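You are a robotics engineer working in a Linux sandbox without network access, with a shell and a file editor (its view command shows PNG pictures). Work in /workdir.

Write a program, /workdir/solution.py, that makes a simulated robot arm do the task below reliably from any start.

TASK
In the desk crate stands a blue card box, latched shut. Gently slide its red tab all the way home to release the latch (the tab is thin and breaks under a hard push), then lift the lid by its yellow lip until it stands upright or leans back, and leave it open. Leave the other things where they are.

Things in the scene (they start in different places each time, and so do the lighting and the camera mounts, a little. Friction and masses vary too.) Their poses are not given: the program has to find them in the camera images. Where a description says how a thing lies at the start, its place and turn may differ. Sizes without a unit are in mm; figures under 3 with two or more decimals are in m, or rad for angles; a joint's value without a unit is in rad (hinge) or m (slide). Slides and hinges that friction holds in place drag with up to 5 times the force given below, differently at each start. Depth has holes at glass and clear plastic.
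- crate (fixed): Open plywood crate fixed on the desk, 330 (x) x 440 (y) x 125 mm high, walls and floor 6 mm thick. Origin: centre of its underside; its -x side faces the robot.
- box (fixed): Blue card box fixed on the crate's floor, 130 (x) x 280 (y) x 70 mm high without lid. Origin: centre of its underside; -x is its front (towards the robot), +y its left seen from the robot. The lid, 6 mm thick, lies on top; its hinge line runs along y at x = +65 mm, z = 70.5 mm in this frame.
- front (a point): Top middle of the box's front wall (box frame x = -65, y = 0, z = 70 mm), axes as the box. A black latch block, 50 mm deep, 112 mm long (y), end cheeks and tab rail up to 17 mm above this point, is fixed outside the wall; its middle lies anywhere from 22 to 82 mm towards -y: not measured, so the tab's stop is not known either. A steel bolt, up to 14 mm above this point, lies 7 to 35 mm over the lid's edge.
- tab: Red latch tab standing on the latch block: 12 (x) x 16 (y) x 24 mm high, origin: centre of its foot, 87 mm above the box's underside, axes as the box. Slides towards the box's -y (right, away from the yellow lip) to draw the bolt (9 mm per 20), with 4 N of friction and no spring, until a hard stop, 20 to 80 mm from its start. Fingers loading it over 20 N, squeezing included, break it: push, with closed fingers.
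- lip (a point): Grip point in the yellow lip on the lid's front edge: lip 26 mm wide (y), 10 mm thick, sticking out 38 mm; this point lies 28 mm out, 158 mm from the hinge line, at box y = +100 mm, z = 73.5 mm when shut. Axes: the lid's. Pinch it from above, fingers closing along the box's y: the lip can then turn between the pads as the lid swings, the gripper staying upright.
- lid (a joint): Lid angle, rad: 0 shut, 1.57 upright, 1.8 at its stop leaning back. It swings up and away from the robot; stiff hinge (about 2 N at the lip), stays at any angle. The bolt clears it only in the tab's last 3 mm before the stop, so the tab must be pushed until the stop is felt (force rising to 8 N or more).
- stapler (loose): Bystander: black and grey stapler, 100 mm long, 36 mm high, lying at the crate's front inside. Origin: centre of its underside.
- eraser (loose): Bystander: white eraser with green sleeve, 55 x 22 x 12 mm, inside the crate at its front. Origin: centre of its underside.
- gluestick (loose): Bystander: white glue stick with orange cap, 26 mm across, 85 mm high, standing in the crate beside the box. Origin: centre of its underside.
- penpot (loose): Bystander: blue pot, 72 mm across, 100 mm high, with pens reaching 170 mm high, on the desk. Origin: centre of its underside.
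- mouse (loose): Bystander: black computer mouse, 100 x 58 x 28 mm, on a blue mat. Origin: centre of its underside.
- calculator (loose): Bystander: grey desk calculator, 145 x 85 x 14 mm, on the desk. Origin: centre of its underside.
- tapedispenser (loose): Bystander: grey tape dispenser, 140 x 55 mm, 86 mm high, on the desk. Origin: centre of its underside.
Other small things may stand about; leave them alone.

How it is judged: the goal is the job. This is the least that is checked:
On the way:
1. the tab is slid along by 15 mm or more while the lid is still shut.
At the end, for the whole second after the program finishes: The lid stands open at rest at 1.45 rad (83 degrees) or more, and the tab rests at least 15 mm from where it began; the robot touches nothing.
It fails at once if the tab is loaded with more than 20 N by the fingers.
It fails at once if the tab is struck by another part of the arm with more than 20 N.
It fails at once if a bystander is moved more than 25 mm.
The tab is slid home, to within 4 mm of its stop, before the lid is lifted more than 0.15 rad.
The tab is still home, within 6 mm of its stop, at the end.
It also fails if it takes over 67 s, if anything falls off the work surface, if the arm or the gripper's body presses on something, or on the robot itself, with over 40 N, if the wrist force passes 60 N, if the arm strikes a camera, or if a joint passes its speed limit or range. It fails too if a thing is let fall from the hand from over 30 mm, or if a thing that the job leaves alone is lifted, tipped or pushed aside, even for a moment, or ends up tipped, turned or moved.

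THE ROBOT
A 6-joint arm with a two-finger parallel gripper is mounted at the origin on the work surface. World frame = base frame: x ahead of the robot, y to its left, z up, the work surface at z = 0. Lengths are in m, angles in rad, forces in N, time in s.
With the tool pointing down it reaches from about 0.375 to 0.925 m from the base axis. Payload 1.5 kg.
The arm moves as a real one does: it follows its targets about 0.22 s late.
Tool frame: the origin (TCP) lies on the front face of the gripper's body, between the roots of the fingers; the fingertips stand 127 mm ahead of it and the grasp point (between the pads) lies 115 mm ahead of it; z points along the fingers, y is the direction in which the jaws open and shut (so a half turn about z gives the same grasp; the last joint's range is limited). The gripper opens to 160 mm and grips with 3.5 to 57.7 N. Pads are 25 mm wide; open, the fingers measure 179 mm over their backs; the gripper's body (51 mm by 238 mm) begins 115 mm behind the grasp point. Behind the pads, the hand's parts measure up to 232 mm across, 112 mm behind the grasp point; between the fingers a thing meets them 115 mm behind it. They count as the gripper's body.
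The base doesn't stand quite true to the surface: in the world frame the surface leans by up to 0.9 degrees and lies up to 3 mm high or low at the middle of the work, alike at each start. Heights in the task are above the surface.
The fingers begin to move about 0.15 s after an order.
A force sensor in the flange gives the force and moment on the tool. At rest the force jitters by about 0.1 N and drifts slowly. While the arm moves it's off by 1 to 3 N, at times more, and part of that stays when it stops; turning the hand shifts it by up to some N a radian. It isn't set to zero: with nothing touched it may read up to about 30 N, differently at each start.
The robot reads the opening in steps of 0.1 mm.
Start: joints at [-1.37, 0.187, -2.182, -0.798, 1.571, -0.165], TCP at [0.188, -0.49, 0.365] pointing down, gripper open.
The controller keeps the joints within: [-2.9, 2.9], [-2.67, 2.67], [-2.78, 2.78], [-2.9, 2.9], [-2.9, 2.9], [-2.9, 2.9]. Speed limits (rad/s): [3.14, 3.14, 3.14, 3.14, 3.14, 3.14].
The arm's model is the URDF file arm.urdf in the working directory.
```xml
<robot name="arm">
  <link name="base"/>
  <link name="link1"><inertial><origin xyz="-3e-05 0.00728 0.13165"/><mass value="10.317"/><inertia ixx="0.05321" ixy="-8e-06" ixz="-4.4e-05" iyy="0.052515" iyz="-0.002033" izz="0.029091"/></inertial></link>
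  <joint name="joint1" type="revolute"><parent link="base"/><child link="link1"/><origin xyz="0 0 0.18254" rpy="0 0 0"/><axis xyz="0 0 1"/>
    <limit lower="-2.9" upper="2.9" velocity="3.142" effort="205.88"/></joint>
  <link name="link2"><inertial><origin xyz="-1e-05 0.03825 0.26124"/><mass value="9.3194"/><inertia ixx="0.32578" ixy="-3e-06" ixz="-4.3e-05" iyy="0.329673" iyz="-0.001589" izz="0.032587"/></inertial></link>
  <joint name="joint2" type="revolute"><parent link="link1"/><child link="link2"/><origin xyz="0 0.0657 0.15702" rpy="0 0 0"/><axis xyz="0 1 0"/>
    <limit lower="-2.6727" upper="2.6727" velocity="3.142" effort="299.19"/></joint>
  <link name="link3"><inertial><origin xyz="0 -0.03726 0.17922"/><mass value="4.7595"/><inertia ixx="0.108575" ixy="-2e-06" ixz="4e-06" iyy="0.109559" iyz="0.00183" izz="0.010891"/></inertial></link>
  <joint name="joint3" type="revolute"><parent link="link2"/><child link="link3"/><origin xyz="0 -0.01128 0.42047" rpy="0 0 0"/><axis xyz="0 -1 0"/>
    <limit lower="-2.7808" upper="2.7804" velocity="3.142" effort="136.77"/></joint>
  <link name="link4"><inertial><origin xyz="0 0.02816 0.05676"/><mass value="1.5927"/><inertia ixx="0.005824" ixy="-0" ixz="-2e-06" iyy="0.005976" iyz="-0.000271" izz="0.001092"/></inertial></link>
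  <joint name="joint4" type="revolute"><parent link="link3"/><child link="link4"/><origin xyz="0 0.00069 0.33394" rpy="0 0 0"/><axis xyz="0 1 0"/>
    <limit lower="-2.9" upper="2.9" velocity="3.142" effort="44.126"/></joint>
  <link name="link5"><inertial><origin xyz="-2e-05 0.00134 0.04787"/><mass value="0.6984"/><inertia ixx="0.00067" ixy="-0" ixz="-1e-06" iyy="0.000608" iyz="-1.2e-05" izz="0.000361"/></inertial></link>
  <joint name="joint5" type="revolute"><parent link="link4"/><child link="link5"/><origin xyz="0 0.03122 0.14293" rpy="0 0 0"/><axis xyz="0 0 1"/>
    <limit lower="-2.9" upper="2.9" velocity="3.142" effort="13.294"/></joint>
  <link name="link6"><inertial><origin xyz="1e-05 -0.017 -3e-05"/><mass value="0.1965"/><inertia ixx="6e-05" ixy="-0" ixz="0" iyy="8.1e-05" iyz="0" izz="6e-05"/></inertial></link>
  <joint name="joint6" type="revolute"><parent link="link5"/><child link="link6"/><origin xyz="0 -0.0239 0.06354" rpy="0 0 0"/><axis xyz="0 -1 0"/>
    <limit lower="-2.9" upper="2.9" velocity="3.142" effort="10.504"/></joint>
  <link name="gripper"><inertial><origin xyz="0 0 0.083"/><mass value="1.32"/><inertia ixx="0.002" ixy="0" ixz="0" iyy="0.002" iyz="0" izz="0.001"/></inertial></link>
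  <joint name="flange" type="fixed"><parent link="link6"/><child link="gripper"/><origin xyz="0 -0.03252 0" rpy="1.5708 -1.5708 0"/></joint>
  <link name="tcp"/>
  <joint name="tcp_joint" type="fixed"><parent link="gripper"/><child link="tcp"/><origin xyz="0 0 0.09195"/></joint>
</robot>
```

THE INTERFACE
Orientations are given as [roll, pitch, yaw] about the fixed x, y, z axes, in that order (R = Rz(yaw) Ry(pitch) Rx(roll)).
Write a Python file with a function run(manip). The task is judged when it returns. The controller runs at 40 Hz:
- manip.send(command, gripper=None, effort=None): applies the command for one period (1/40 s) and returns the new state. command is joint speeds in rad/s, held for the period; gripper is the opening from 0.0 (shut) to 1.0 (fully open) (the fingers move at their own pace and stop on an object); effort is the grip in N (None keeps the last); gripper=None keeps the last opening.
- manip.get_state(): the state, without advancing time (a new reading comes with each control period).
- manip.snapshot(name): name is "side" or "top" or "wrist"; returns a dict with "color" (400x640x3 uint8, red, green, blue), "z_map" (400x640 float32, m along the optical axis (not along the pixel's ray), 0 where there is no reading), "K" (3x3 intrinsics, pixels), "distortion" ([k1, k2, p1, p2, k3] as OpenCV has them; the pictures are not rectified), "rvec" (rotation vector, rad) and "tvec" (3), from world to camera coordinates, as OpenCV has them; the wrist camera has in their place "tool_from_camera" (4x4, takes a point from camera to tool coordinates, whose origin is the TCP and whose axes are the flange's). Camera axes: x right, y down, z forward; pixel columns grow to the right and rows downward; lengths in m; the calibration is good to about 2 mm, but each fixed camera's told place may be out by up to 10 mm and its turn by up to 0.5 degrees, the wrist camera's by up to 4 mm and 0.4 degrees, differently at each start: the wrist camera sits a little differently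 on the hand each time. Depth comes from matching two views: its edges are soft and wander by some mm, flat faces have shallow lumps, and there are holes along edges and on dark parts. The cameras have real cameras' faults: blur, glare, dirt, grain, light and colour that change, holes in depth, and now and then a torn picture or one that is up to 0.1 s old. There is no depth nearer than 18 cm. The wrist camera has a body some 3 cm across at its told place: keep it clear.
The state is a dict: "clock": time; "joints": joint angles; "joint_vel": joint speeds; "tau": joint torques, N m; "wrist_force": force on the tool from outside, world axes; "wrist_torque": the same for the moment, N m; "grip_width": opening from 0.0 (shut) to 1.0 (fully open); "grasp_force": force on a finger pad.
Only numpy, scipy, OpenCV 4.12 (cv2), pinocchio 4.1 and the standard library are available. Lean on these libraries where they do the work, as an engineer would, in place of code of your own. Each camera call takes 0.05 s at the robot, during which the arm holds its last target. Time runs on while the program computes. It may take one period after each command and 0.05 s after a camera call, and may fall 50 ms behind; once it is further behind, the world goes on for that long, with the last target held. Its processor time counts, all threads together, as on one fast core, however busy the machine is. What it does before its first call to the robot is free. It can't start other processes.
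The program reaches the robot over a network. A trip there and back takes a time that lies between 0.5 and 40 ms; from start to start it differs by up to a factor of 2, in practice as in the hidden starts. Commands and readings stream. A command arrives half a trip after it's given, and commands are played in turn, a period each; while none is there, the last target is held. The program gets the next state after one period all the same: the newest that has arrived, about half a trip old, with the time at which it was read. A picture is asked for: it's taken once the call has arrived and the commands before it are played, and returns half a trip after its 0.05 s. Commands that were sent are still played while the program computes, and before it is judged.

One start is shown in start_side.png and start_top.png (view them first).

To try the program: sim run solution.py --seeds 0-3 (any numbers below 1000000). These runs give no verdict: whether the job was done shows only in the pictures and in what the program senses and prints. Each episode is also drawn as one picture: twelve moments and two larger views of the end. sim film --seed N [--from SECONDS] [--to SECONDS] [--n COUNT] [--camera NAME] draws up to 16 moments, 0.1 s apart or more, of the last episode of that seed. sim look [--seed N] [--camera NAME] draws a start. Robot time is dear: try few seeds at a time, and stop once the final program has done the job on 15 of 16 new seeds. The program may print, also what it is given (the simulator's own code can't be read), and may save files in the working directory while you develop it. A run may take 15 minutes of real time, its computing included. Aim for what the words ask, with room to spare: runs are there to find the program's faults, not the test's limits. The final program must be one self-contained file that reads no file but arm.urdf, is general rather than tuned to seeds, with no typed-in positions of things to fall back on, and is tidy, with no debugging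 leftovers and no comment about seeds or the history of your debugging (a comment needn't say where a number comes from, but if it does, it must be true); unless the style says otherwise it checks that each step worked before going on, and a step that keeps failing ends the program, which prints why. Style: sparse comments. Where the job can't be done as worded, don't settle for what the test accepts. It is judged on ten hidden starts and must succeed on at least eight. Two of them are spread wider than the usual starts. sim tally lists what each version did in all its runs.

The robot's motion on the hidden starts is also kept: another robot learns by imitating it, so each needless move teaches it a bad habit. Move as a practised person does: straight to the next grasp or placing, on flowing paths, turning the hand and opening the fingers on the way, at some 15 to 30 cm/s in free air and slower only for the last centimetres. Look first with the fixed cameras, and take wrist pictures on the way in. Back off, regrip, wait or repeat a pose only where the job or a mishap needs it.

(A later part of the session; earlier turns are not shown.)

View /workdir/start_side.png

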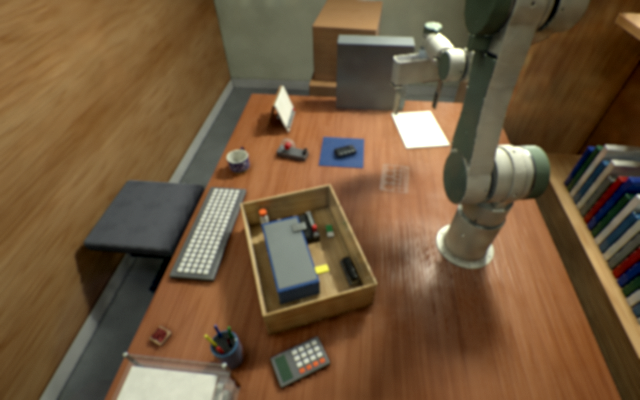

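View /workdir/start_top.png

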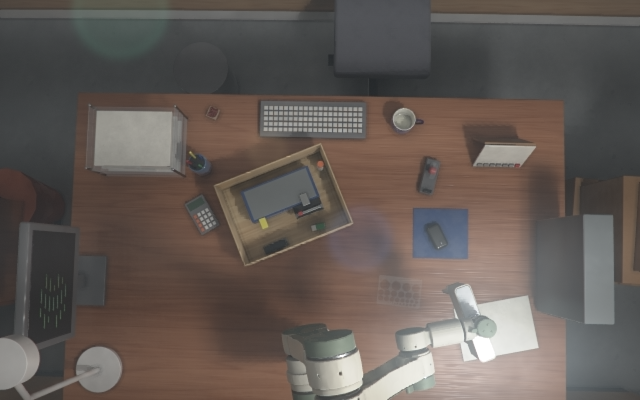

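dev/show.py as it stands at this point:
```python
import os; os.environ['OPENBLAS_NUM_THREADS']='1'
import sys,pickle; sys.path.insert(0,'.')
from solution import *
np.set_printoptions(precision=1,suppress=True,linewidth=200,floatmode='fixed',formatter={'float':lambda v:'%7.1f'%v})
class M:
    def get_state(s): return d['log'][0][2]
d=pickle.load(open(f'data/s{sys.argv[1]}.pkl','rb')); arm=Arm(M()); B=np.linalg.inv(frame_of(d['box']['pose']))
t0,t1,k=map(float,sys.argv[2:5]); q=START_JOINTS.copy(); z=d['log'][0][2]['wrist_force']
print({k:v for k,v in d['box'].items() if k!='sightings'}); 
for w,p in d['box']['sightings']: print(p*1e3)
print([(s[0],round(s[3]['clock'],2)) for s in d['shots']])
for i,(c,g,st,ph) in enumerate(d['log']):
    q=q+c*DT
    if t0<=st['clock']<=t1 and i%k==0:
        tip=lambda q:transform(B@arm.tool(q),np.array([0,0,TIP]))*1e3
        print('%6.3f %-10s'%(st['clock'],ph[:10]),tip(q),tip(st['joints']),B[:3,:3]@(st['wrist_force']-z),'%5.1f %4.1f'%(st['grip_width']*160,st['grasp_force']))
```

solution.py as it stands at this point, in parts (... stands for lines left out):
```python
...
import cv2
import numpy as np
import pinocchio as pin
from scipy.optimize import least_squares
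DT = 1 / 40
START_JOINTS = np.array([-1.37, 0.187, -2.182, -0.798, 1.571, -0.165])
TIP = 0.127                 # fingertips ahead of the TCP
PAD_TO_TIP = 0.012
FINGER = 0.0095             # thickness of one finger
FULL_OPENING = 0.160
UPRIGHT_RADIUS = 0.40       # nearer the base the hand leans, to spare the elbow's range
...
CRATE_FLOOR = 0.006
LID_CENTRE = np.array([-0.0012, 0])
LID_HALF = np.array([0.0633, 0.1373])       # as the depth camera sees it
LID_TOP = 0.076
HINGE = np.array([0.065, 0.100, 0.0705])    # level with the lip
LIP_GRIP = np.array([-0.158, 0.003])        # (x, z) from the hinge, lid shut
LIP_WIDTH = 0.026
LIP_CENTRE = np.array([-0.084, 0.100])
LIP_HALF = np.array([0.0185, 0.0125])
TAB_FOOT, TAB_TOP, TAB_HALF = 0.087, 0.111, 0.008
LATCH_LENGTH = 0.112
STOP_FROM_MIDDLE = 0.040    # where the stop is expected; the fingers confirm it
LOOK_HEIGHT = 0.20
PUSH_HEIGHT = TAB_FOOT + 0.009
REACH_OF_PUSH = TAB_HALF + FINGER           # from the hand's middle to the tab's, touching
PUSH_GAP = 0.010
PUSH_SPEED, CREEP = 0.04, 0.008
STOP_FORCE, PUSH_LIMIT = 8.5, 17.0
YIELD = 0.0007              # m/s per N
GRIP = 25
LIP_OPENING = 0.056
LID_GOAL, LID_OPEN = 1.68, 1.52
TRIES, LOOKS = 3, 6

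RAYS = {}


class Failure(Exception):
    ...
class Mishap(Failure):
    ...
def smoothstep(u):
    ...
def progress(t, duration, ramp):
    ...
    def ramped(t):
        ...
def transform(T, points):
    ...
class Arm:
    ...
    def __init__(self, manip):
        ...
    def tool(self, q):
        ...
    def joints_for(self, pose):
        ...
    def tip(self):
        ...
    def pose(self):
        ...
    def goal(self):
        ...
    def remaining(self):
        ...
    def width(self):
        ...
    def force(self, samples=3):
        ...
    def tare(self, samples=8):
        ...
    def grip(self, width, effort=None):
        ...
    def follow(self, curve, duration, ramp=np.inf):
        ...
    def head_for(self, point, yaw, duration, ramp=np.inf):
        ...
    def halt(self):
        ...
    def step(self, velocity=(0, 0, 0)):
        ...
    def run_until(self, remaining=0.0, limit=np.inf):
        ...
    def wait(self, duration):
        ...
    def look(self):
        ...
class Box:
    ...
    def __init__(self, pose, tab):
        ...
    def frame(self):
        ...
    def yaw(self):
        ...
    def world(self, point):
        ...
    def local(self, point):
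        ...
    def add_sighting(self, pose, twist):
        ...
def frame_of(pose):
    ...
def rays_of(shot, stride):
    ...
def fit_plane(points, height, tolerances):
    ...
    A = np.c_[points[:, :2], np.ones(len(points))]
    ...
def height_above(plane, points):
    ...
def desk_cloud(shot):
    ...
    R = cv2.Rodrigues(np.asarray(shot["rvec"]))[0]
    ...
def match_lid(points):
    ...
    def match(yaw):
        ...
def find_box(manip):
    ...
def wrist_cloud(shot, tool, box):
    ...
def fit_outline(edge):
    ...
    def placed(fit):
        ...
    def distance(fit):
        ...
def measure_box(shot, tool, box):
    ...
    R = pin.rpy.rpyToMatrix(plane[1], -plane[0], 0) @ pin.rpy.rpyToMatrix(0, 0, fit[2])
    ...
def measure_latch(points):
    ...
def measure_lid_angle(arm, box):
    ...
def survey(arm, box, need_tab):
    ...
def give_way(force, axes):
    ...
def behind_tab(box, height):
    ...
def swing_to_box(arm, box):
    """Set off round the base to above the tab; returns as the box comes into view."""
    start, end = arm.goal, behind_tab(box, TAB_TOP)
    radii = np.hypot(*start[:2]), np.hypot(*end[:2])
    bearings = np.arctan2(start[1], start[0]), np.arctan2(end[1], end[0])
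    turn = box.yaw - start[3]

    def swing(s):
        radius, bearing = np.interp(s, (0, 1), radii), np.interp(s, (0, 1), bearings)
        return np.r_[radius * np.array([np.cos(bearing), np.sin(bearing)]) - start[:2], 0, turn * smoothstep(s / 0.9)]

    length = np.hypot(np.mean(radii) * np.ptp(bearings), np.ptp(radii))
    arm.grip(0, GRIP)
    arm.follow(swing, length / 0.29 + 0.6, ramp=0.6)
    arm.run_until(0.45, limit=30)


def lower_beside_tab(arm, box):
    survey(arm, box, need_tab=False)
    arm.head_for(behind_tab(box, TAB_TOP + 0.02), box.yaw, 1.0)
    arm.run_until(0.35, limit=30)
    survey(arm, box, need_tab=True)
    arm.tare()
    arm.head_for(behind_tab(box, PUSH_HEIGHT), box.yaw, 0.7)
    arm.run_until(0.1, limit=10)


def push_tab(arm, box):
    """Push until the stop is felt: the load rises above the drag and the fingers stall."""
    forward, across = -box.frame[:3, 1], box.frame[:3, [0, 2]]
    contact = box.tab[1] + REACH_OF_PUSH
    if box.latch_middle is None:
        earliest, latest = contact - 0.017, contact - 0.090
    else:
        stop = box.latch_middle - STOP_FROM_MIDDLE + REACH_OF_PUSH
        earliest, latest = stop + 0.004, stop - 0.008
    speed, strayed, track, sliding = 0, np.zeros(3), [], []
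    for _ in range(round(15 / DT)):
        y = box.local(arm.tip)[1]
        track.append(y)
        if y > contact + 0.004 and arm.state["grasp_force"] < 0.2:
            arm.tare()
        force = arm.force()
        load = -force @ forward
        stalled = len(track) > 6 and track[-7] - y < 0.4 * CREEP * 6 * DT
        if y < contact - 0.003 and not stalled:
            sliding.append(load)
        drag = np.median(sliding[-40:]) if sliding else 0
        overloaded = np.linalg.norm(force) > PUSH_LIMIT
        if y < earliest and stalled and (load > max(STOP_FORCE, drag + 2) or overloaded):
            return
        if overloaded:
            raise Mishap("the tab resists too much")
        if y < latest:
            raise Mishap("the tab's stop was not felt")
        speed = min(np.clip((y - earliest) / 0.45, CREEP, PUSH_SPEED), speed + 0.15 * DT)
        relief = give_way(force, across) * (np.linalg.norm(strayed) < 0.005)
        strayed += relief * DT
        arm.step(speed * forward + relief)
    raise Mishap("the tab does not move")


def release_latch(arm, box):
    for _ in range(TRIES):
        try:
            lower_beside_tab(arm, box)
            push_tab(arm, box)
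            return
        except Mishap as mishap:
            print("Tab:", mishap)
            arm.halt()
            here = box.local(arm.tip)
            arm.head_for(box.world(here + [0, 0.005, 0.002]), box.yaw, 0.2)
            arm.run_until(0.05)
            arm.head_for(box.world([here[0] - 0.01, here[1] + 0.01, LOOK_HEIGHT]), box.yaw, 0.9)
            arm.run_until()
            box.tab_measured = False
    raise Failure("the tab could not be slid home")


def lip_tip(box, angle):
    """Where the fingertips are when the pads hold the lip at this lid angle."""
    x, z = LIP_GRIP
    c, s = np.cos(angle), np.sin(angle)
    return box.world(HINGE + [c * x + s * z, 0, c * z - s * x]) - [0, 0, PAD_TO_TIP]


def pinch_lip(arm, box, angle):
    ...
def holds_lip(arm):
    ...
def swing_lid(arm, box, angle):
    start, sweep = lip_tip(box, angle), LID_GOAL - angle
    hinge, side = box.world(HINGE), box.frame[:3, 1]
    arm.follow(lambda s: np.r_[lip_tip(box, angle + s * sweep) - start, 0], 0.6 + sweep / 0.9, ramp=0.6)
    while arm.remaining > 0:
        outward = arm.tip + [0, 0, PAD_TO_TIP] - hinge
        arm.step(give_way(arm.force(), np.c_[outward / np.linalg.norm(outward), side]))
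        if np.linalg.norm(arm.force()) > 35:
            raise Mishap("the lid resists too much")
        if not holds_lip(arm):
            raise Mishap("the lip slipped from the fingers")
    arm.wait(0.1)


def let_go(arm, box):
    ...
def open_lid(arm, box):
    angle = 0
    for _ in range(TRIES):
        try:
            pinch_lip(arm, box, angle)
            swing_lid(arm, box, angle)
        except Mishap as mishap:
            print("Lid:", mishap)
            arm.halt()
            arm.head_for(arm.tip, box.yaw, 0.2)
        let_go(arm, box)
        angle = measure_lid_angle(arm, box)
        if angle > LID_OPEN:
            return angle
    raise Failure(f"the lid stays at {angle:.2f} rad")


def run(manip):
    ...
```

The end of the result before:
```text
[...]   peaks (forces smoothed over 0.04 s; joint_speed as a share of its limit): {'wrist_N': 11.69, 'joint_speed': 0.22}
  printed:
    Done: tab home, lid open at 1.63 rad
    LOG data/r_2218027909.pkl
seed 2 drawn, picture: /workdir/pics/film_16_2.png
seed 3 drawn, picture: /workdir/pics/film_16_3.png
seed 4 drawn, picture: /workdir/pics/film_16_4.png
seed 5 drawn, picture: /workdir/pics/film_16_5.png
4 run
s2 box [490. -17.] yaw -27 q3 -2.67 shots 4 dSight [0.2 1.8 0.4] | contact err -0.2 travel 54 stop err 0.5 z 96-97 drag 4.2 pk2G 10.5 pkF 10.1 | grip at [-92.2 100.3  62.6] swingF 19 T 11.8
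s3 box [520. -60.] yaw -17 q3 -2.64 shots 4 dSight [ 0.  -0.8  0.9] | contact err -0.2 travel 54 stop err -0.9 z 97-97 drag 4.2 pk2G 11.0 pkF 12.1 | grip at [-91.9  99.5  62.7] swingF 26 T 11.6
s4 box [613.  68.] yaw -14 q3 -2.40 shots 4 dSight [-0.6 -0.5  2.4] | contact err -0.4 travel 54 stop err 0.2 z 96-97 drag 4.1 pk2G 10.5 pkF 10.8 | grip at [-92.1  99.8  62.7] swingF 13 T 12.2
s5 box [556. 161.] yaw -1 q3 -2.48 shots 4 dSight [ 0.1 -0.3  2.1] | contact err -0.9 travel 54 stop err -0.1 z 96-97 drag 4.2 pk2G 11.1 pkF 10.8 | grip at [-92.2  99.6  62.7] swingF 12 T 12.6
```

```bash
cd /workdir; python3 dev/show.py 3 3 20 3
```

View /workdir/pics/film_16_3.png

```text
{'pose': array([    0.5,    -0.1,     0.0,     0.0,     0.0,    -0.3]), 'tab': array([   -0.1,    -0.1]), 'tab_measured': True, 'latch_middle': np.float64(-0.07428809781385706), 'camera_offset': np.float64(0.00050964764188784)}
[  519.7   -60.4     8.4     2.1    11.1  -296.4]
[  519.7   -59.7     7.5     2.0    13.8  -292.8]
[('top', 0.05), ('wrist', 2.11), ('wrist', 2.82), ('wrist', 11.69)]
 3.017 lower_besi [ -103.0   -33.7   128.5] [ -100.9   -35.7   153.2] [   -0.7    -0.9    -0.9]   0.4  0.0
 3.092 lower_besi [ -102.9   -33.4   120.9] [ -100.7   -34.8   144.6] [   -2.5    -0.9    -1.0]   0.4  0.0
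 3.167 lower_besi [ -102.8   -33.3   113.4] [ -100.7   -34.1   136.2] [   -1.1     0.1    -0.9]   0.4  0.0
 3.242 lower_besi [ -102.6   -33.2   106.3] [ -100.5   -33.7   128.2] [   -0.5    -0.9    -0.9]   0.4  0.0
 3.317 lower_besi [ -102.5   -33.2   100.6] [ -100.2   -33.4   120.5] [   -0.1    -0.7    -0.3]   0.4  0.0
 3.392 lower_besi [ -102.5   -33.1    97.3] [ -100.1   -33.2   113.2] [   -1.3    -1.2    -1.1]   0.4  0.0
 3.467 push_tab   [ -102.5   -33.4    96.1] [ -100.3   -33.2   106.8] [   -1.2    -0.1    -1.2]   0.4  0.0
 3.542 push_tab   [ -102.5   -34.5    96.0] [ -100.5   -33.1   102.1] [   -1.6     0.6    -0.9]   0.4  0.0
 3.617 push_tab   [ -102.5   -36.5    96.0] [ -100.7   -33.1    99.3] [   -0.9     0.0    -1.5]   0.4  0.0
 3.692 push_tab   [ -102.5   -39.3    96.0] [ -101.1   -33.6    98.0] [   -1.4     0.3    -1.0]   0.4  0.0
 3.767 push_tab   [ -102.5   -42.3    96.0] [ -101.2   -35.2    97.5] [   -0.6     0.6    -0.5]   0.4  0.0
 3.842 push_tab   [ -102.5   -45.3    96.0] [ -101.3   -37.6    97.3] [   -1.1     0.2    -0.6]   0.4  0.0
 3.917 push_tab   [ -102.5   -48.3    96.0] [ -101.4   -40.3    97.0] [   -0.8     0.8    -0.4]   0.4  0.0
 3.992 push_tab   [ -102.5   -51.3    96.0] [ -101.6   -43.3    96.8] [   -0.4    -0.0    -0.9]   0.4  0.1
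 4.067 push_tab   [ -102.5   -54.3    96.0] [ -101.5   -44.2    96.8] [   -1.6     5.0     2.4]   0.4  2.2
 4.142 push_tab   [ -102.5   -57.3    96.1] [ -101.5   -47.8    96.8] [   -2.1     3.9     3.6]   0.4  2.2
 4.217 push_tab   [ -102.5   -60.3    96.3] [ -101.5   -51.1    96.7] [   -1.1     4.8     3.8]   0.4  2.2
 4.292 push_tab   [ -102.5   -63.3    96.5] [ -101.5   -54.4    96.6] [   -0.9     4.5     4.0]   0.4  2.2
 4.367 push_tab   [ -102.5   -66.3    96.7] [ -101.5   -57.7    96.6] [   -1.3     3.7     4.1]   0.4  2.2
 4.442 push_tab   [ -102.5   -69.3    96.9] [ -101.5   -60.8    96.6] [   -0.9     4.1     2.8]   0.4  2.1
 4.517 push_tab   [ -102.5   -72.3    97.0] [ -101.6   -63.8    96.7] [    0.4     4.5    -0.0]   0.4  2.1
 4.592 push_tab   [ -102.4   -75.3    97.0] [ -101.7   -66.8    96.7] [    3.2     4.2    -1.8]   0.4  2.1
 4.667 push_tab   [ -102.3   -78.3    97.0] [ -101.8   -69.8    96.8] [    2.8     4.6    -2.7]   0.4  2.1
 4.742 push_tab   [ -102.2   -81.3    96.9] [ -101.8   -72.7    96.8] [    2.7     4.5    -3.1]   0.4  2.1
 4.817 push_tab   [ -102.1   -84.3    96.9] [ -101.8   -75.8    96.8] [    1.7     4.9    -2.2]   0.4  2.1
 4.892 push_tab   [ -102.0   -86.9    96.8] [ -101.8   -78.8    96.8] [    1.5     5.2    -1.3]   0.4  2.1
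 4.967 push_tab   [ -101.9   -89.1    96.8] [ -101.8   -81.9    96.8] [    0.7     4.2    -0.5]   0.4  2.1
 5.042 push_tab   [ -101.9   -90.8    96.8] [ -101.8   -84.7    96.9] [    1.1     4.3     0.1]   0.4  2.1
 5.117 push_tab   [ -101.8   -92.0    96.8] [ -101.8   -87.1    96.8] [    1.3     3.9     1.1]   0.4  2.1
 5.192 push_tab   [ -101.7   -92.8    96.9] [ -101.8   -89.1    96.9] [    0.4     4.4     1.5]   0.4  2.1
 5.267 push_tab   [ -101.7   -93.4    96.9] [ -101.8   -90.7    96.9] [    0.5     4.3     1.0]   0.4  2.1
 5.342 push_tab   [ -101.7   -94.0    97.0] [ -101.8   -91.8    96.9] [   -0.3     4.2     1.6]   0.4  2.1
 5.417 push_tab   [ -101.7   -94.6    97.0] [ -101.8   -92.7    96.9] [   -0.1     4.1     1.9]   0.4  2.1
 5.492 push_tab   [ -101.7   -95.2    97.1] [ -101.8   -93.5    96.9] [    0.2     4.2     1.6]   0.4  2.1
 5.567 push_tab   [ -101.7   -95.8    97.2] [ -101.8   -94.1    96.9] [    0.1     4.3     2.0]   0.4  2.0
 5.642 push_tab   [ -101.7   -96.4    97.3] [ -101.8   -94.7    96.9] [    0.9     4.0     0.2]   0.4  2.0
 5.717 push_tab   [ -101.7   -97.0    97.3] [ -101.8   -95.3    97.0] [    1.3     4.4    -0.2]   0.4  2.0
 5.792 push_tab   [ -101.6   -97.6    97.3] [ -101.9   -95.8    97.0] [    2.0     4.3    -1.6]   0.4  2.0
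 5.867 push_tab   [ -101.5   -98.2    97.3] [ -101.9   -96.4    97.0] [    2.3     4.5    -2.0]   0.4  2.0
 5.942 push_tab   [ -101.4   -98.8    97.2] [ -101.9   -97.1    97.0] [    1.7     4.5    -2.3]   0.4  2.0
 6.017 push_tab   [ -101.3   -99.4    97.2] [ -101.8   -97.6    97.0] [    0.5     5.0    -1.2]   0.4  2.5
 6.092 push_tab   [ -101.3  -100.0    97.2] [ -101.8   -97.6    97.0] [   -0.7     6.7     0.8]   0.4  3.2
 6.167 push_tab   [ -101.3  -100.6    97.2] [ -101.8   -97.6    97.0] [   -1.5     8.3     2.3]   0.4  3.8
 6.242 push_tab   [ -101.3  -101.2    97.3] [ -101.7   -97.6    97.0] [   -2.5     9.0     4.2]   0.4  4.5
 6.317 pinch_lip  [ -101.3  -101.2    97.4] [ -101.7   -97.6    97.0] [   -3.2    10.5     5.2]   0.4  5.1
 6.392 pinch_lip  [ -101.2   -99.2    97.5] [ -101.7   -97.7    97.0] [   -3.1    11.1     5.2]   0.4  5.5
 6.467 pinch_lip  [ -100.9   -93.1    97.6] [ -101.7   -97.6    97.0] [   -2.4    11.0     4.1]   0.4  5.3
 6.542 pinch_lip  [ -100.5   -82.2    98.0] [ -101.8   -97.6    97.0] [   -0.5     6.9     0.0]   0.4  3.5
 6.617 pinch_lip  [  -99.9   -66.5    98.5] [ -102.0   -97.4    97.1] [   -0.9    -1.5    -0.2]   0.4  0.0
 6.692 pinch_lip  [  -99.2   -47.4    99.0] [ -101.0   -89.0    97.6] [   -1.3     0.4    -1.4]   0.4  0.0
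 6.767 pinch_lip  [  -98.4   -27.2    99.6] [ -100.3   -76.7    98.0] [   -0.4     0.4    -0.5]   0.4  0.0
 6.842 pinch_lip  [  -97.6    -7.0   100.3] [  -99.4   -61.1    98.5] [   -1.2    -0.6    -2.3]   4.9  0.0
 6.917 pinch_lip  [  -96.8    13.2   100.9] [  -98.4   -43.4    99.0] [    0.6    -0.7    -0.6]  17.6  0.0
 6.992 pinch_lip  [  -96.0    33.4   101.5] [  -97.5   -24.6    99.4] [    0.7    -0.2    -1.9]  32.4  0.0
 7.067 pinch_lip  [  -95.2    53.5   102.1] [  -96.6    -5.1   100.0] [   -0.3    -0.9    -0.0]  47.4  0.0
 7.142 pinch_lip  [  -94.5    71.5   102.6] [  -95.6    14.7   100.7] [    0.2     0.4    -2.7]  54.2  0.0
 7.217 pinch_lip  [  -93.9    85.5   102.9] [  -94.5    34.3   101.7] [   -0.5    -0.3    -1.9]  55.6  0.0
 7.292 pinch_lip  [  -93.6    94.6   100.9] [  -93.7    52.5   102.4] [   -1.4    -0.5    -1.3]  56.0  0.0
 7.367 pinch_lip  [  -93.3    99.0    95.2] [  -92.9    68.2   102.7] [   -0.5     0.8    -0.2]  56.0  0.0
 7.442 pinch_lip  [  -93.2   100.0    86.0] [  -92.2    80.2   101.6] [   -1.1     0.5     0.2]  56.0  0.0
 7.517 pinch_lip  [  -93.0   100.0    75.7] [  -92.3    88.6    97.5] [   -0.2     1.1    -1.2]  56.0  0.0
 7.592 pinch_lip  [  -92.9   100.0    67.4] [  -92.2    93.1    90.5] [   -0.9     0.1    -0.1]  56.0  0.0
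 7.667 pinch_lip  [  -92.9   100.0    62.8] [  -92.7    95.4    81.8] [   -1.3    -0.5    -0.1]  56.0  0.0
 7.742 pinch_lip  [  -92.9   100.0    61.5] [  -93.0    96.4    73.6] [   -0.9    -0.6    -1.2]  56.0  0.0
 7.817 pinch_lip  [  -92.9   100.0    61.5] [  -93.1    97.0    67.5] [   -0.8    -0.9    -0.8]  56.0  0.0
 7.892 pinch_lip  [  -92.9   100.0    61.5] [  -92.8    97.8    64.3] [   -1.2    -0.3    -0.9]  56.0  0.0
 7.967 pinch_lip  [  -92.9   100.0    61.5] [  -92.2    98.6    63.3] [   -0.6    -0.1    -0.6]  51.6  0.0
 8.042 pinch_lip  [  -92.9   100.0    61.5] [  -91.9    99.1    62.9] [   -1.0    -0.1    -0.4]  38.8  0.0
 8.117 pinch_lip  [  -92.9   100.0    61.5] [  -91.9    99.5    62.7] [   -1.0    -0.7     0.4]  25.9 25.1
 8.192 swing_lid  [  -92.8   100.0    61.7] [  -91.9    99.5    62.7] [   -2.5    -1.5     2.8]  25.9 25.0
 8.267 swing_lid  [  -92.9   100.0    62.7] [  -91.9    99.5    62.6] [   -3.0    -1.5     4.5]  25.9 25.0
 8.342 swing_lid  [  -92.8   100.0    65.2] [  -91.9    99.6    62.6] [   -2.8    -1.8     4.0]  25.9 25.0
 8.417 swing_lid  [  -92.6    99.9    69.5] [  -92.0    99.5    62.7] [    3.2    -1.0    -5.1]  25.9 25.0
 8.492 swing_lid  [  -91.9    99.9    75.8] [  -92.1    99.4    64.1] [    8.8     0.0   -10.7]  25.9 25.0
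 8.567 swing_lid  [  -90.3    99.9    83.9] [  -92.1    99.4    67.2] [    9.6     1.0   -11.6]  25.9 25.0
 8.642 swing_lid  [  -87.9    99.9    93.3] [  -91.9    99.4    71.9] [    8.0     0.8   -11.3]  25.9 25.0
 8.717 swing_lid  [  -84.8    99.9   103.4] [  -91.5    99.5    78.1] [    7.0    -0.0   -12.2]  25.9 25.0
 8.792 swing_lid  [  -81.0    99.9   113.5] [  -90.6    99.5    85.6] [    5.6     0.0   -11.5]  25.9 25.0
 8.867 swing_lid  [  -76.5    99.9   123.3] [  -89.2    99.6    93.9] [    2.8    -0.9   -12.2]  25.8 25.0
 8.942 swing_lid  [  -71.5    99.9   132.8] [  -87.1    99.7   102.7] [    2.2    -0.3   -11.3]  25.8 25.0
 9.017 swing_lid  [  -65.9    99.9   141.9] [  -84.4    99.8   111.5] [   -0.4    -0.3   -11.1]  25.8 25.0
 9.092 swing_lid  [  -59.8   100.0   150.7] [  -81.1    99.9   120.1] [   -3.4    -0.2    -9.5]  25.8 25.0
 9.167 swing_lid  [  -53.2   100.0   159.1] [  -77.3    99.9   128.6] [   -6.1    -0.4    -7.4]  25.8 25.0
 9.242 swing_lid  [  -46.2   100.0   167.1] [  -72.9   100.0   136.7] [  -10.4    -1.2    -6.0]  25.8 25.0
 9.317 swing_lid  [  -38.8    99.9   174.7] [  -67.9   100.1   144.5] [  -14.2    -2.8    -3.4]  25.8 25.0
 9.392 swing_lid  [  -31.0    99.9   181.9] [  -62.3   100.2   152.1] [  -18.8    -3.1     0.3]  25.8 25.0
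 9.467 swing_lid  [  -23.1    99.8   188.7] [  -56.0   100.3   159.7] [  -22.3    -3.6     5.8]  25.8 25.0
 9.542 swing_lid  [  -14.9    99.7   195.1] [  -48.5   100.4   167.3] [  -23.9    -3.8     9.2]  25.8 25.0
 9.617 swing_lid  [   -6.4    99.6   201.1] [  -39.8   100.4   175.2] [  -22.9    -4.2    10.2]  25.8 25.0
 9.692 swing_lid  [    2.6    99.5   206.5] [  -30.4   100.3   182.9] [  -18.1    -4.2     8.0]  25.8 25.0
 9.767 swing_lid  [   12.0    99.3   211.0] [  -21.2   100.2   189.6] [  -13.5    -1.9     3.9]  25.8 25.0
 9.842 swing_lid  [   22.0    99.3   214.6] [  -12.3   100.1   195.5] [   -9.2    -1.9    -3.0]  25.8 25.0
 9.917 swing_lid  [   32.3    99.3   217.2] [   -3.1   100.1   200.5] [  -10.1    -1.2    -0.9]  25.8 25.0
 9.992 swing_lid  [   42.8    99.3   219.1] [    7.0   100.1   205.2] [  -11.0    -1.9    -0.4]  25.8 25.0
10.067 swing_lid  [   53.1    99.2   220.3] [   17.6   100.1   209.3] [  -11.4    -0.9     3.3]  25.8 25.0
10.142 swing_lid  [   62.5    99.2   220.9] [   28.5   100.1   212.6] [  -12.3    -2.1     5.7]  25.8 25.0
10.217 swing_lid  [   70.4    99.2   221.2] [   39.3   100.1   215.1] [  -10.5    -2.7     6.6]  25.8 25.0
10.292 swing_lid  [   76.5    99.1   221.2] [   49.4   100.1   216.8] [   -9.4    -3.5     8.2]  25.8 25.0
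10.367 swing_lid  [   80.5    99.0   221.2] [   58.2   100.0   217.7] [  -10.8    -1.9     6.8]  25.7 25.0
10.442 swing_lid  [   82.8    99.0   221.3] [   65.3   100.0   218.2] [  -10.0    -2.9     6.8]  25.7 25.0
10.517 swing_lid  [   83.7    98.9   221.6] [   70.7    99.9   218.2] [   -8.8    -1.9     7.4]  25.7 25.0
10.592 swing_lid  [   83.8    98.9   221.9] [   74.2    99.9   218.2] [   -8.6    -1.5     6.5]  25.7 25.0
10.667 swing_lid  [   83.8    98.9   221.9] [   76.3    99.9   218.2] [   -8.1    -1.9     5.7]  25.7 25.0
10.742 let_go     [   83.8    98.9   221.9] [   77.3    99.8   218.2] [   -8.1    -1.3     5.3]  25.7 25.0
10.817 let_go     [   83.8    98.9   221.9] [   77.8    99.8   218.2] [   -8.1    -1.4     5.4]  25.7 25.0
10.892 let_go     [   83.8    98.9   221.9] [   78.9    99.9   218.4] [   -0.7     0.4    -1.6]  30.1  0.0
10.967 let_go     [   83.8    98.9   222.7] [   79.9    99.6   218.9] [   -1.3    -0.1    -1.1]  42.9  0.0
11.042 let_go     [   83.8    98.9   227.5] [   81.4    99.4   220.1] [   -1.3    -0.5    -0.8]  53.1  0.0
11.117 let_go     [   83.6    98.9   237.7] [   82.2    99.2   221.3] [   -0.1     0.3    -1.5]  55.4  0.0
11.192 let_go     [   83.5    99.0   251.9] [   81.6    98.7   224.0] [   -1.1     0.8    -2.4]  55.8  0.0
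11.267 let_go     [   83.3    99.0   266.1] [   81.9    98.6   231.9] [   -1.7    -0.4    -3.1]  56.0  0.0
11.342 let_go     [   83.2    99.0   276.3] [   83.0    98.8   243.8] [   -0.9    -0.3    -0.8]  56.0  0.0
11.417 let_go     [   83.1    99.0   281.1] [   83.8    99.1   256.4] [   -0.4    -0.1    -0.6]  56.0  0.0
11.492 let_go     [   83.1    99.0   281.9] [   84.4    99.2   267.5] [   -1.6    -0.7    -0.1]  56.0  0.0
11.567 let_go     [   83.1    99.0   281.9] [   84.5    99.3   275.1] [   -1.8     0.3     0.4]  56.0  0.0
11.642 let_go     [   83.1    99.0   281.9] [   83.9    99.1   278.4] [   -0.7    -0.2    -0.4]  56.0  0.0
```

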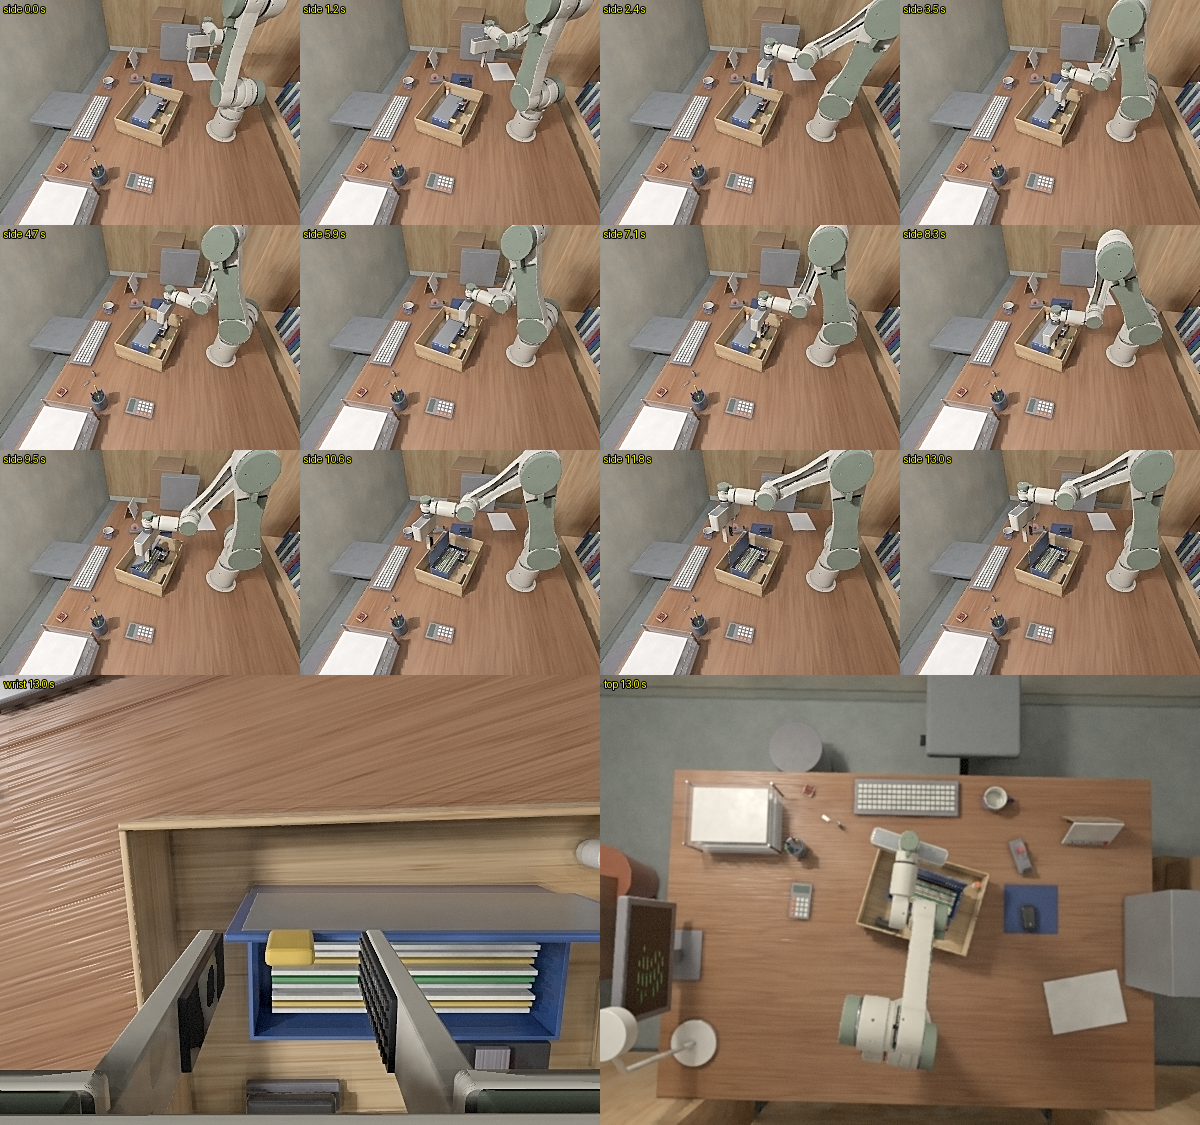

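```bash
cd /workdir; cat > dev/slip.py <<'E'
import os; os.environ['OPENBLAS_NUM_THREADS']='1'
import sys,pickle; sys.path.insert(0,'.')
from solution import *
np.set_printoptions(precision=1,suppress=True,linewidth=200)
class M:
    def get_state(s): return d['log'][0][2]
ims=[]
for sd in sys.argv[1:]:
    d=pickle.load(open(f'data/s{sd}.pkl','rb')); arm=Arm(M()); b=Box(0,0); vars(b).update(d['box'])
    n,a,s,e,_=d['shots'][-1]; q=e['joints']-.05*(e['joints']-a['joints'])/(e['clock']-a['clock'])
    dep,P,_=wrist_cloud(s,arm.tool(q),b); P=P[dep>0]-HINGE; P=P[(abs(P[:,1])<.01)&(P[:,2]>0)&(abs(P[:,0])<.07)]
    r=np.hypot(P[:,0],P[:,2]); top=P[(r>.163)&(r<.172)]
    st=[l[2] for l in d['log'] if l[2]['grasp_force']>15][-1]
    h=b.local(transform(arm.tool(st['joints']),np.array([0,0,.115])))-HINGE
    mx=np.percentile(top[:,0],[5,95]).mean()
    print(sd,'hand angle %.3f r %.1f'%(np.arctan2(h[2],-h[0])-.019,np.hypot(h[0],h[2])*1e3),'lip-top angle %.3f'%(np.arctan2(.168,-mx)-.018))
    im=np.zeros((420,280,3),np.uint8); px=lambda x,z:(int(140+x*2000),int(400-z*2000))
    for p in P: cv2.circle(im,px(p[0],p[2]),0,(0,255,0))
    cv2.line(im,px(0,0),px(0,.2),(255,0,0)); cv2.rectangle(im,px(h[0]-.0125,h[2]-.012),px(h[0]+.0125,h[2]+.03),(0,0,255)); ims.append(im)
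cv2.imwrite('pics/a.png',np.hstack(ims[:6]))
E
python3 dev/slip.py 1 2 3 4 5
```

View /workdir/pics/a.png

```text
1 hand angle 1.677 r 159.1 lip-top angle 1.632
2 hand angle 1.641 r 160.2 lip-top angle 1.594
3 hand angle 1.632 r 160.2 lip-top angle 1.576
4 hand angle 1.657 r 158.5 lip-top angle 1.647
5 hand angle 1.652 r 156.8 lip-top angle 1.626
```

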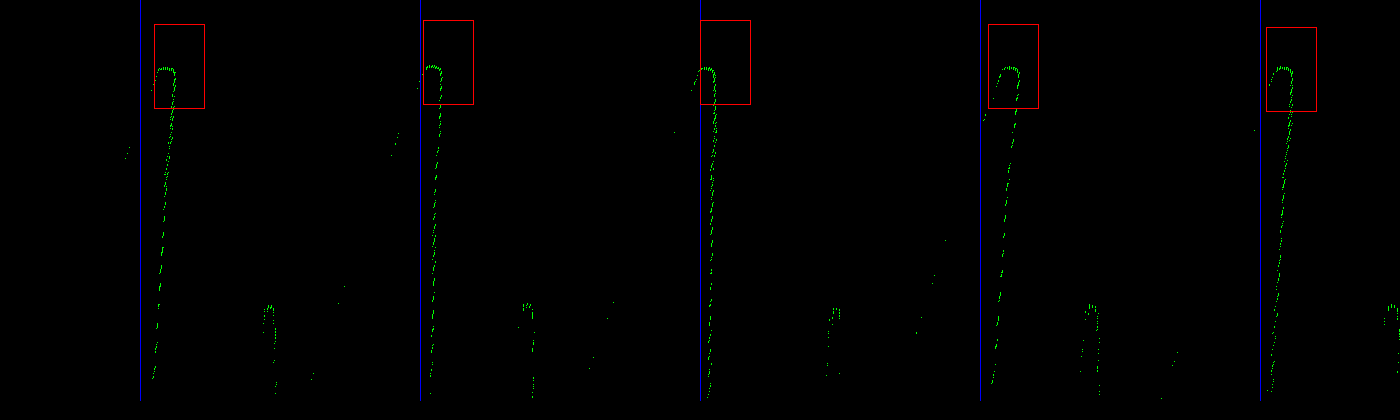

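```bash
cd /workdir; python3 - <<'E'
s=open('solution.py').read()
def R(a,b):
    global s
    assert s.count(a)==1,a
    s=s.replace(a,b)
R("GRIP = 25\n","GRIP = 35\nPAD_OFFSET = np.array([-0.003, 0, -0.002])  # leaves room for the lip to creep as it turns\n")
R("LID_GOAL, LID_OPEN = 1.68, 1.52","LID_GOAL, LID_OPEN = 1.73, 1.53")
R("box.world(HINGE + [c * x","box.world(HINGE + PAD_OFFSET + [c * x")
R("hinge, side = box.world(HINGE),","hinge, side = box.world(HINGE + PAD_OFFSET),")
R("> 35:","> 42:")
R("    arm.run_until(0.45, limit=30)\n","    arm.run_until(0.45)\n")
R("""    survey(arm, box, need_tab=False)
    arm.head_for(behind_tab(box, TAB_TOP + 0.02), box.yaw, 1.0)
    arm.run_until(0.35, limit=30)
""","""    survey(arm, box, need_tab=False)
    arm.tare()
    arm.head_for(behind_tab(box, TAB_TOP + 0.02), box.yaw, 1.0)
    arm.run_until(0.35, limit=20)
""")
R("""        if y < earliest and stalled and (load > max(STOP_FORCE, drag + 2) or overloaded):
            return
        if overloaded:
            raise Mishap("the tab resists too much")
""","""        if overloaded or (sliding and stalled and load > max(STOP_FORCE, drag + 2)):
            if stalled and y < earliest:
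                return
            raise Mishap("the tab sticks short of its stop")
""")
R("        overloaded = np.linalg.norm(force) > PUSH_LIMIT\n        if overloaded or","        if np.linalg.norm(force) > PUSH_LIMIT or")
R("""    angle = 0
    for _ in range(TRIES):
        try:
""","""    angle = 0
    for attempt in range(TRIES):
        try:
            if attempt and angle < 0.03:
                box.sightings.clear()
                survey(arm, box, need_tab=False)
""")
R("            box.tab_measured = False\n    raise","            box.tab_measured = False\n            box.sightings.clear()\n    raise")
open('solution.py','w').write(s)
E
cat > dev/t4.py <<'E'
import os; os.environ['OPENBLAS_NUM_THREADS']='1'
import sys,pickle,time; sys.path.insert(0,'.')
from solution import *
np.set_printoptions(precision=1,suppress=True,linewidth=200)
class M:
    def get_state(s): return d['log'][0][2]
rng=np.random.default_rng(0); res={}
for sd in sys.argv[1:]:
    d=pickle.load(open(f'data/s{sd}.pkl','rb')); arm=Arm(M())
    W=[x for x in d['shots'] if x[0]=='wrist'][:2]
    for k,(n,a,s,e,_) in enumerate(W):
        T=arm.tool(e['joints']-.05*(e['joints']-a['joints'])/(e['clock']-a['clock']))
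        def go(s,dp):
            b=Box(0,0); vars(b).update(d['box']); b.pose=b.pose+dp
            r=measure_box(s,T,b)
            return None if r is None else (r[0],)+measure_latch(r[1])
        ref=go(s,0)
        if ref is None: print('ref fail',sd,k); continue
        for mode in ('prior15','prior30','prior45','holes','tear'):
            for _ in range(12):
                m=int(mode[5:])/1e3 if mode.startswith('prior') else .01
                dp=rng.uniform(-1,1,6)*[min(m,.02),m,.008,.015,.015,.07]; s2=dict(s); z=s['z_map'].copy(); s2['z_map']=z
                if mode=='holes':
                    for _ in range(25): cv2.circle(z,(int(rng.integers(640)),int(rng.integers(400))),int(rng.integers(5,25)),0,-1)
                if mode=='tear':
                    r0=rng.integers(30,300); z[r0:]=np.roll(z[r0:],rng.integers(-30,30),1)
                r=go(s2,dp); o=res.setdefault((mode,k),[])
                if r is None: o.append([np.nan]*3); continue
                tw=lambda r:transform(frame_of(r[0]),np.r_[r[1],.1])
                sw=lambda r:transform(frame_of(r[0]),np.r_[-.1,r[2],.1])
                lw=lambda r:transform(frame_of(r[0]),np.r_[-.093,.1,.07])
                o.append([np.linalg.norm(lw(r)-lw(ref)),np.nan if r[1] is None or ref[1] is None else np.linalg.norm(tw(r)-tw(ref)),np.nan if r[2] is None or ref[2] is None else np.linalg.norm(sw(r)-sw(ref))])
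for k,o in res.items():
    o=np.array(o)*1e3; print(k,'found%',100*np.isfinite(o).mean(0),'max err',np.nanmax(o,0),'>3mm%',100*(o>3).mean(0))
q=START_JOINTS
for r in (.42,.39,.37,.35,.33):
    for z in (.238,.1,.06):
        for dy in (0,.7):
            arm.target=q
            for _ in range(5): arm.target=arm.joints_for(np.array([r*.36,-r*.93,z,-1.2+dy]))
            print(r,z,dy,np.round(arm.target,2).tolist(),end=' | ')
        print()
E
python3 dev/t4.py 1 2 3 4 5
```

```text
('prior15', 0) found% [100. 100. 100.] max err [0.2 0.2 0.2] >3mm% [0. 0. 0.]
('prior30', 0) found% [95. 95. 95.] max err [0.5 0.4 0.4] >3mm% [0. 0. 0.]
('prior45', 0) found% [73.3 73.3 73.3] max err [0.7 0.7 0.7] >3mm% [0. 0. 0.]
('holes', 0) found% [100.   91.7 100. ] max err [0.3 1.6 1. ] >3mm% [0. 0. 0.]
('tear', 0) found% [90.  88.3 80. ] max err [22.3 21.5 23.5] >3mm% [30.  65.  56.7]
('prior15', 1) found% [100. 100. 100.] max err [0.2 0.1 0.2] >3mm% [0. 0. 0.]
('prior30', 1) found% [95. 95. 95.] max err [0.5 0.2 0.3] >3mm% [0. 0. 0.]
('prior45', 1) found% [91.7 91.7 91.7] max err [0.5 0.7 0.9] >3mm% [0. 0. 0.]
('holes', 1) found% [100.   96.7 100. ] max err [0.4 2.5 0.7] >3mm% [0. 0. 0.]
('tear', 1) found% [68.3 66.7 55. ] max err [16.8 16.5 17.6] >3mm% [ 5. 20. 10.]
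0.42 0.238 0 [-1.41, -0.05, -2.45, -0.82, 1.57, -0.21] | 0.42 0.238 0.7 [-1.41, -0.05, -2.45, -0.82, 1.57, -0.91] | 
0.42 0.1 0 [-1.41, 0.49, -2.63, -1.55, 1.57, -0.21] | 0.42 0.1 0.7 [-1.41, 0.49, -2.63, -1.55, 1.57, -0.91] | 
0.42 0.06 0 [-1.41, 0.69, -2.64, -1.75, 1.57, -0.21] | 0.42 0.06 0.7 [-1.41, 0.69, -2.64, -1.76, 1.57, -0.91] | 
0.39 0.238 0 [-1.42, -0.12, -2.46, -0.72, 1.56, -0.22] | 0.39 0.238 0.7 [-1.39, -0.12, -2.48, -0.75, 1.53, -0.89] | 
0.39 0.1 0 [-1.42, 0.44, -2.67, -1.49, 1.56, -0.22] | 0.39 0.1 0.7 [-1.39, 0.46, -2.69, -1.54, 1.53, -0.89] | 
0.39 0.06 0 [-1.42, 0.65, -2.69, -1.72, 1.56, -0.22] | 0.39 0.06 0.7 [-1.39, 0.68, -2.7, -1.78, 1.53, -0.89] | 
0.37 0.238 0 [-1.42, -0.15, -2.44, -0.59, 1.54, -0.22] | 0.37 0.238 0.7 [-1.36, -0.15, -2.47, -0.67, 1.48, -0.86] | 
0.37 0.1 0 [-1.42, 0.38, -2.66, -1.34, 1.54, -0.22] | 0.37 0.1 0.7 [-1.36, 0.42, -2.69, -1.46, 1.48, -0.86] | 
0.37 0.06 0 [-1.42, 0.59, -2.69, -1.58, 1.54, -0.22] | 0.37 0.06 0.7 [-1.36, 0.64, -2.71, -1.7, 1.48, -0.86] | 
0.35 0.238 0 [-1.42, -0.17, -2.4, -0.46, 1.53, -0.21] | 0.35 0.238 0.7 [-1.33, -0.18, -2.46, -0.57, 1.42, -0.82] | 
0.35 0.1 0 [-1.42, 0.32, -2.64, -1.19, 1.53, -0.21] | 0.35 0.1 0.7 [-1.33, 0.37, -2.69, -1.35, 1.42, -0.82] | 
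0.35 0.06 0 [-1.42, 0.52, -2.67, -1.42, 1.53, -0.21] | 0.35 0.06 0.7 [-1.33, 0.6, -2.72, -1.6, 1.42, -0.82] | 
0.33 0.238 0 [-1.42, -0.17, -2.37, -0.35, 1.51, -0.21] | 0.33 0.238 0.7 [-1.3, -0.2, -2.44, -0.47, 1.37, -0.78] | 
0.33 0.1 0 [-1.42, 0.28, -2.61, -1.04, 1.51, -0.21] | 0.33 0.1 0.7 [-1.3, 0.33, -2.68, -1.24, 1.37, -0.78] | 
0.33 0.06 0 [-1.42, 0.47, -2.65, -1.27, 1.51, -0.21] | 0.33 0.06 0.7 [-1.3, 0.56, -2.71, -1.5, 1.37, -0.78] |
```

```bash
cd /workdir; cat solution.py > dev/p2.py; cat >> dev/p2.py <<'E'

def run(manip):
    import pickle
    arm=Arm(manip); box=find_box(manip); swing_to_box(arm,box); survey(arm,box,False); arm.run_until(); out=[]
    for k in range(110):
        if k%14==0:
            arm.head_for(box.world([-.11,.05 if k%28==0 else -.05,.23]),box.yaw,.7)
        arm.step(); arm.step()
        s,T,tw=arm.look(); out.append((s,T,tw.vector.copy()))
    pickle.dump((out,vars(box)),open('data/p2.pkl','wb'))
E
sim run dev/p2.py --seeds 6
cat > dev/t5.py <<'E'
import os; os.environ['OPENBLAS_NUM_THREADS']='1'
import sys,pickle,time; sys.path.insert(0,'.')
from solution import *
np.set_printoptions(precision=1,suppress=True,linewidth=200)
out,bb=pickle.load(open('data/p2.pkl','rb')); b=Box(0,0); vars(b).update(bb)
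for k,(s,T,tw) in enumerate(out):
    r=measure_box(s,T,b); v=tw[:3]+np.cross(tw[3:],b.pose[:3])
    g=s['color'].astype(float).mean(2); dc=np.abs(np.diff(g,axis=0)).mean(1); z=s['z_map']; dz=(np.abs(np.diff(z,axis=0))>.01).mean(1)
    j=lambda d:(lambda e:(int(e.argmax()),round(float(e.max()),2)))(d[1:-1]-np.maximum(d[2:],d[:-2]))
    if r is None: print(k,None,j(dc),j(dz)); continue
    t,m=measure_latch(r[1]); print(k,'v',v*1e3,(r[0]-b.pose)*1e3,t is not None and t*1e3,m and round(m*1e3,1),j(dc),j(dz))
E
python3 dev/t5.py
```

```text
seed 6: stopped at 14.25 s: the program stopped with an error, or used up its computing time (14.25 s, 0.07 s of it while the program computed)
  peaks (forces smoothed over 0.04 s; joint_speed as a share of its limit): {'wrist_N': 1.32, 'joint_speed': 0.19}
  printed:
    Traceback (most recent call last):
      File "/workdir/dev/p2.py", line 599, in run
        pickle.dump((out,vars(box)),open('data/p2.pkl','wb'))
        ~~~~~~~~~~~^^^^^^^^^^^^^^^^^^^^^^^^^^^^^^^^^^^^^^^^^^
    OSError: [Errno 27] File too large
seed 6 drawn, picture: /workdir/pics/film_17_6.png
1 run
Traceback (most recent call last):
  File "/workdir/dev/t5.py", line 5, in <module>
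    out,bb=pickle.load(open('data/p2.pkl','rb')); b=Box(0,0); vars(b).update(bb)
           ~~~~~~~~~~~^^^^^^^^^^^^^^^^^^^^^^^^^^
_pickle.UnpicklingError: pickle data was truncated
```

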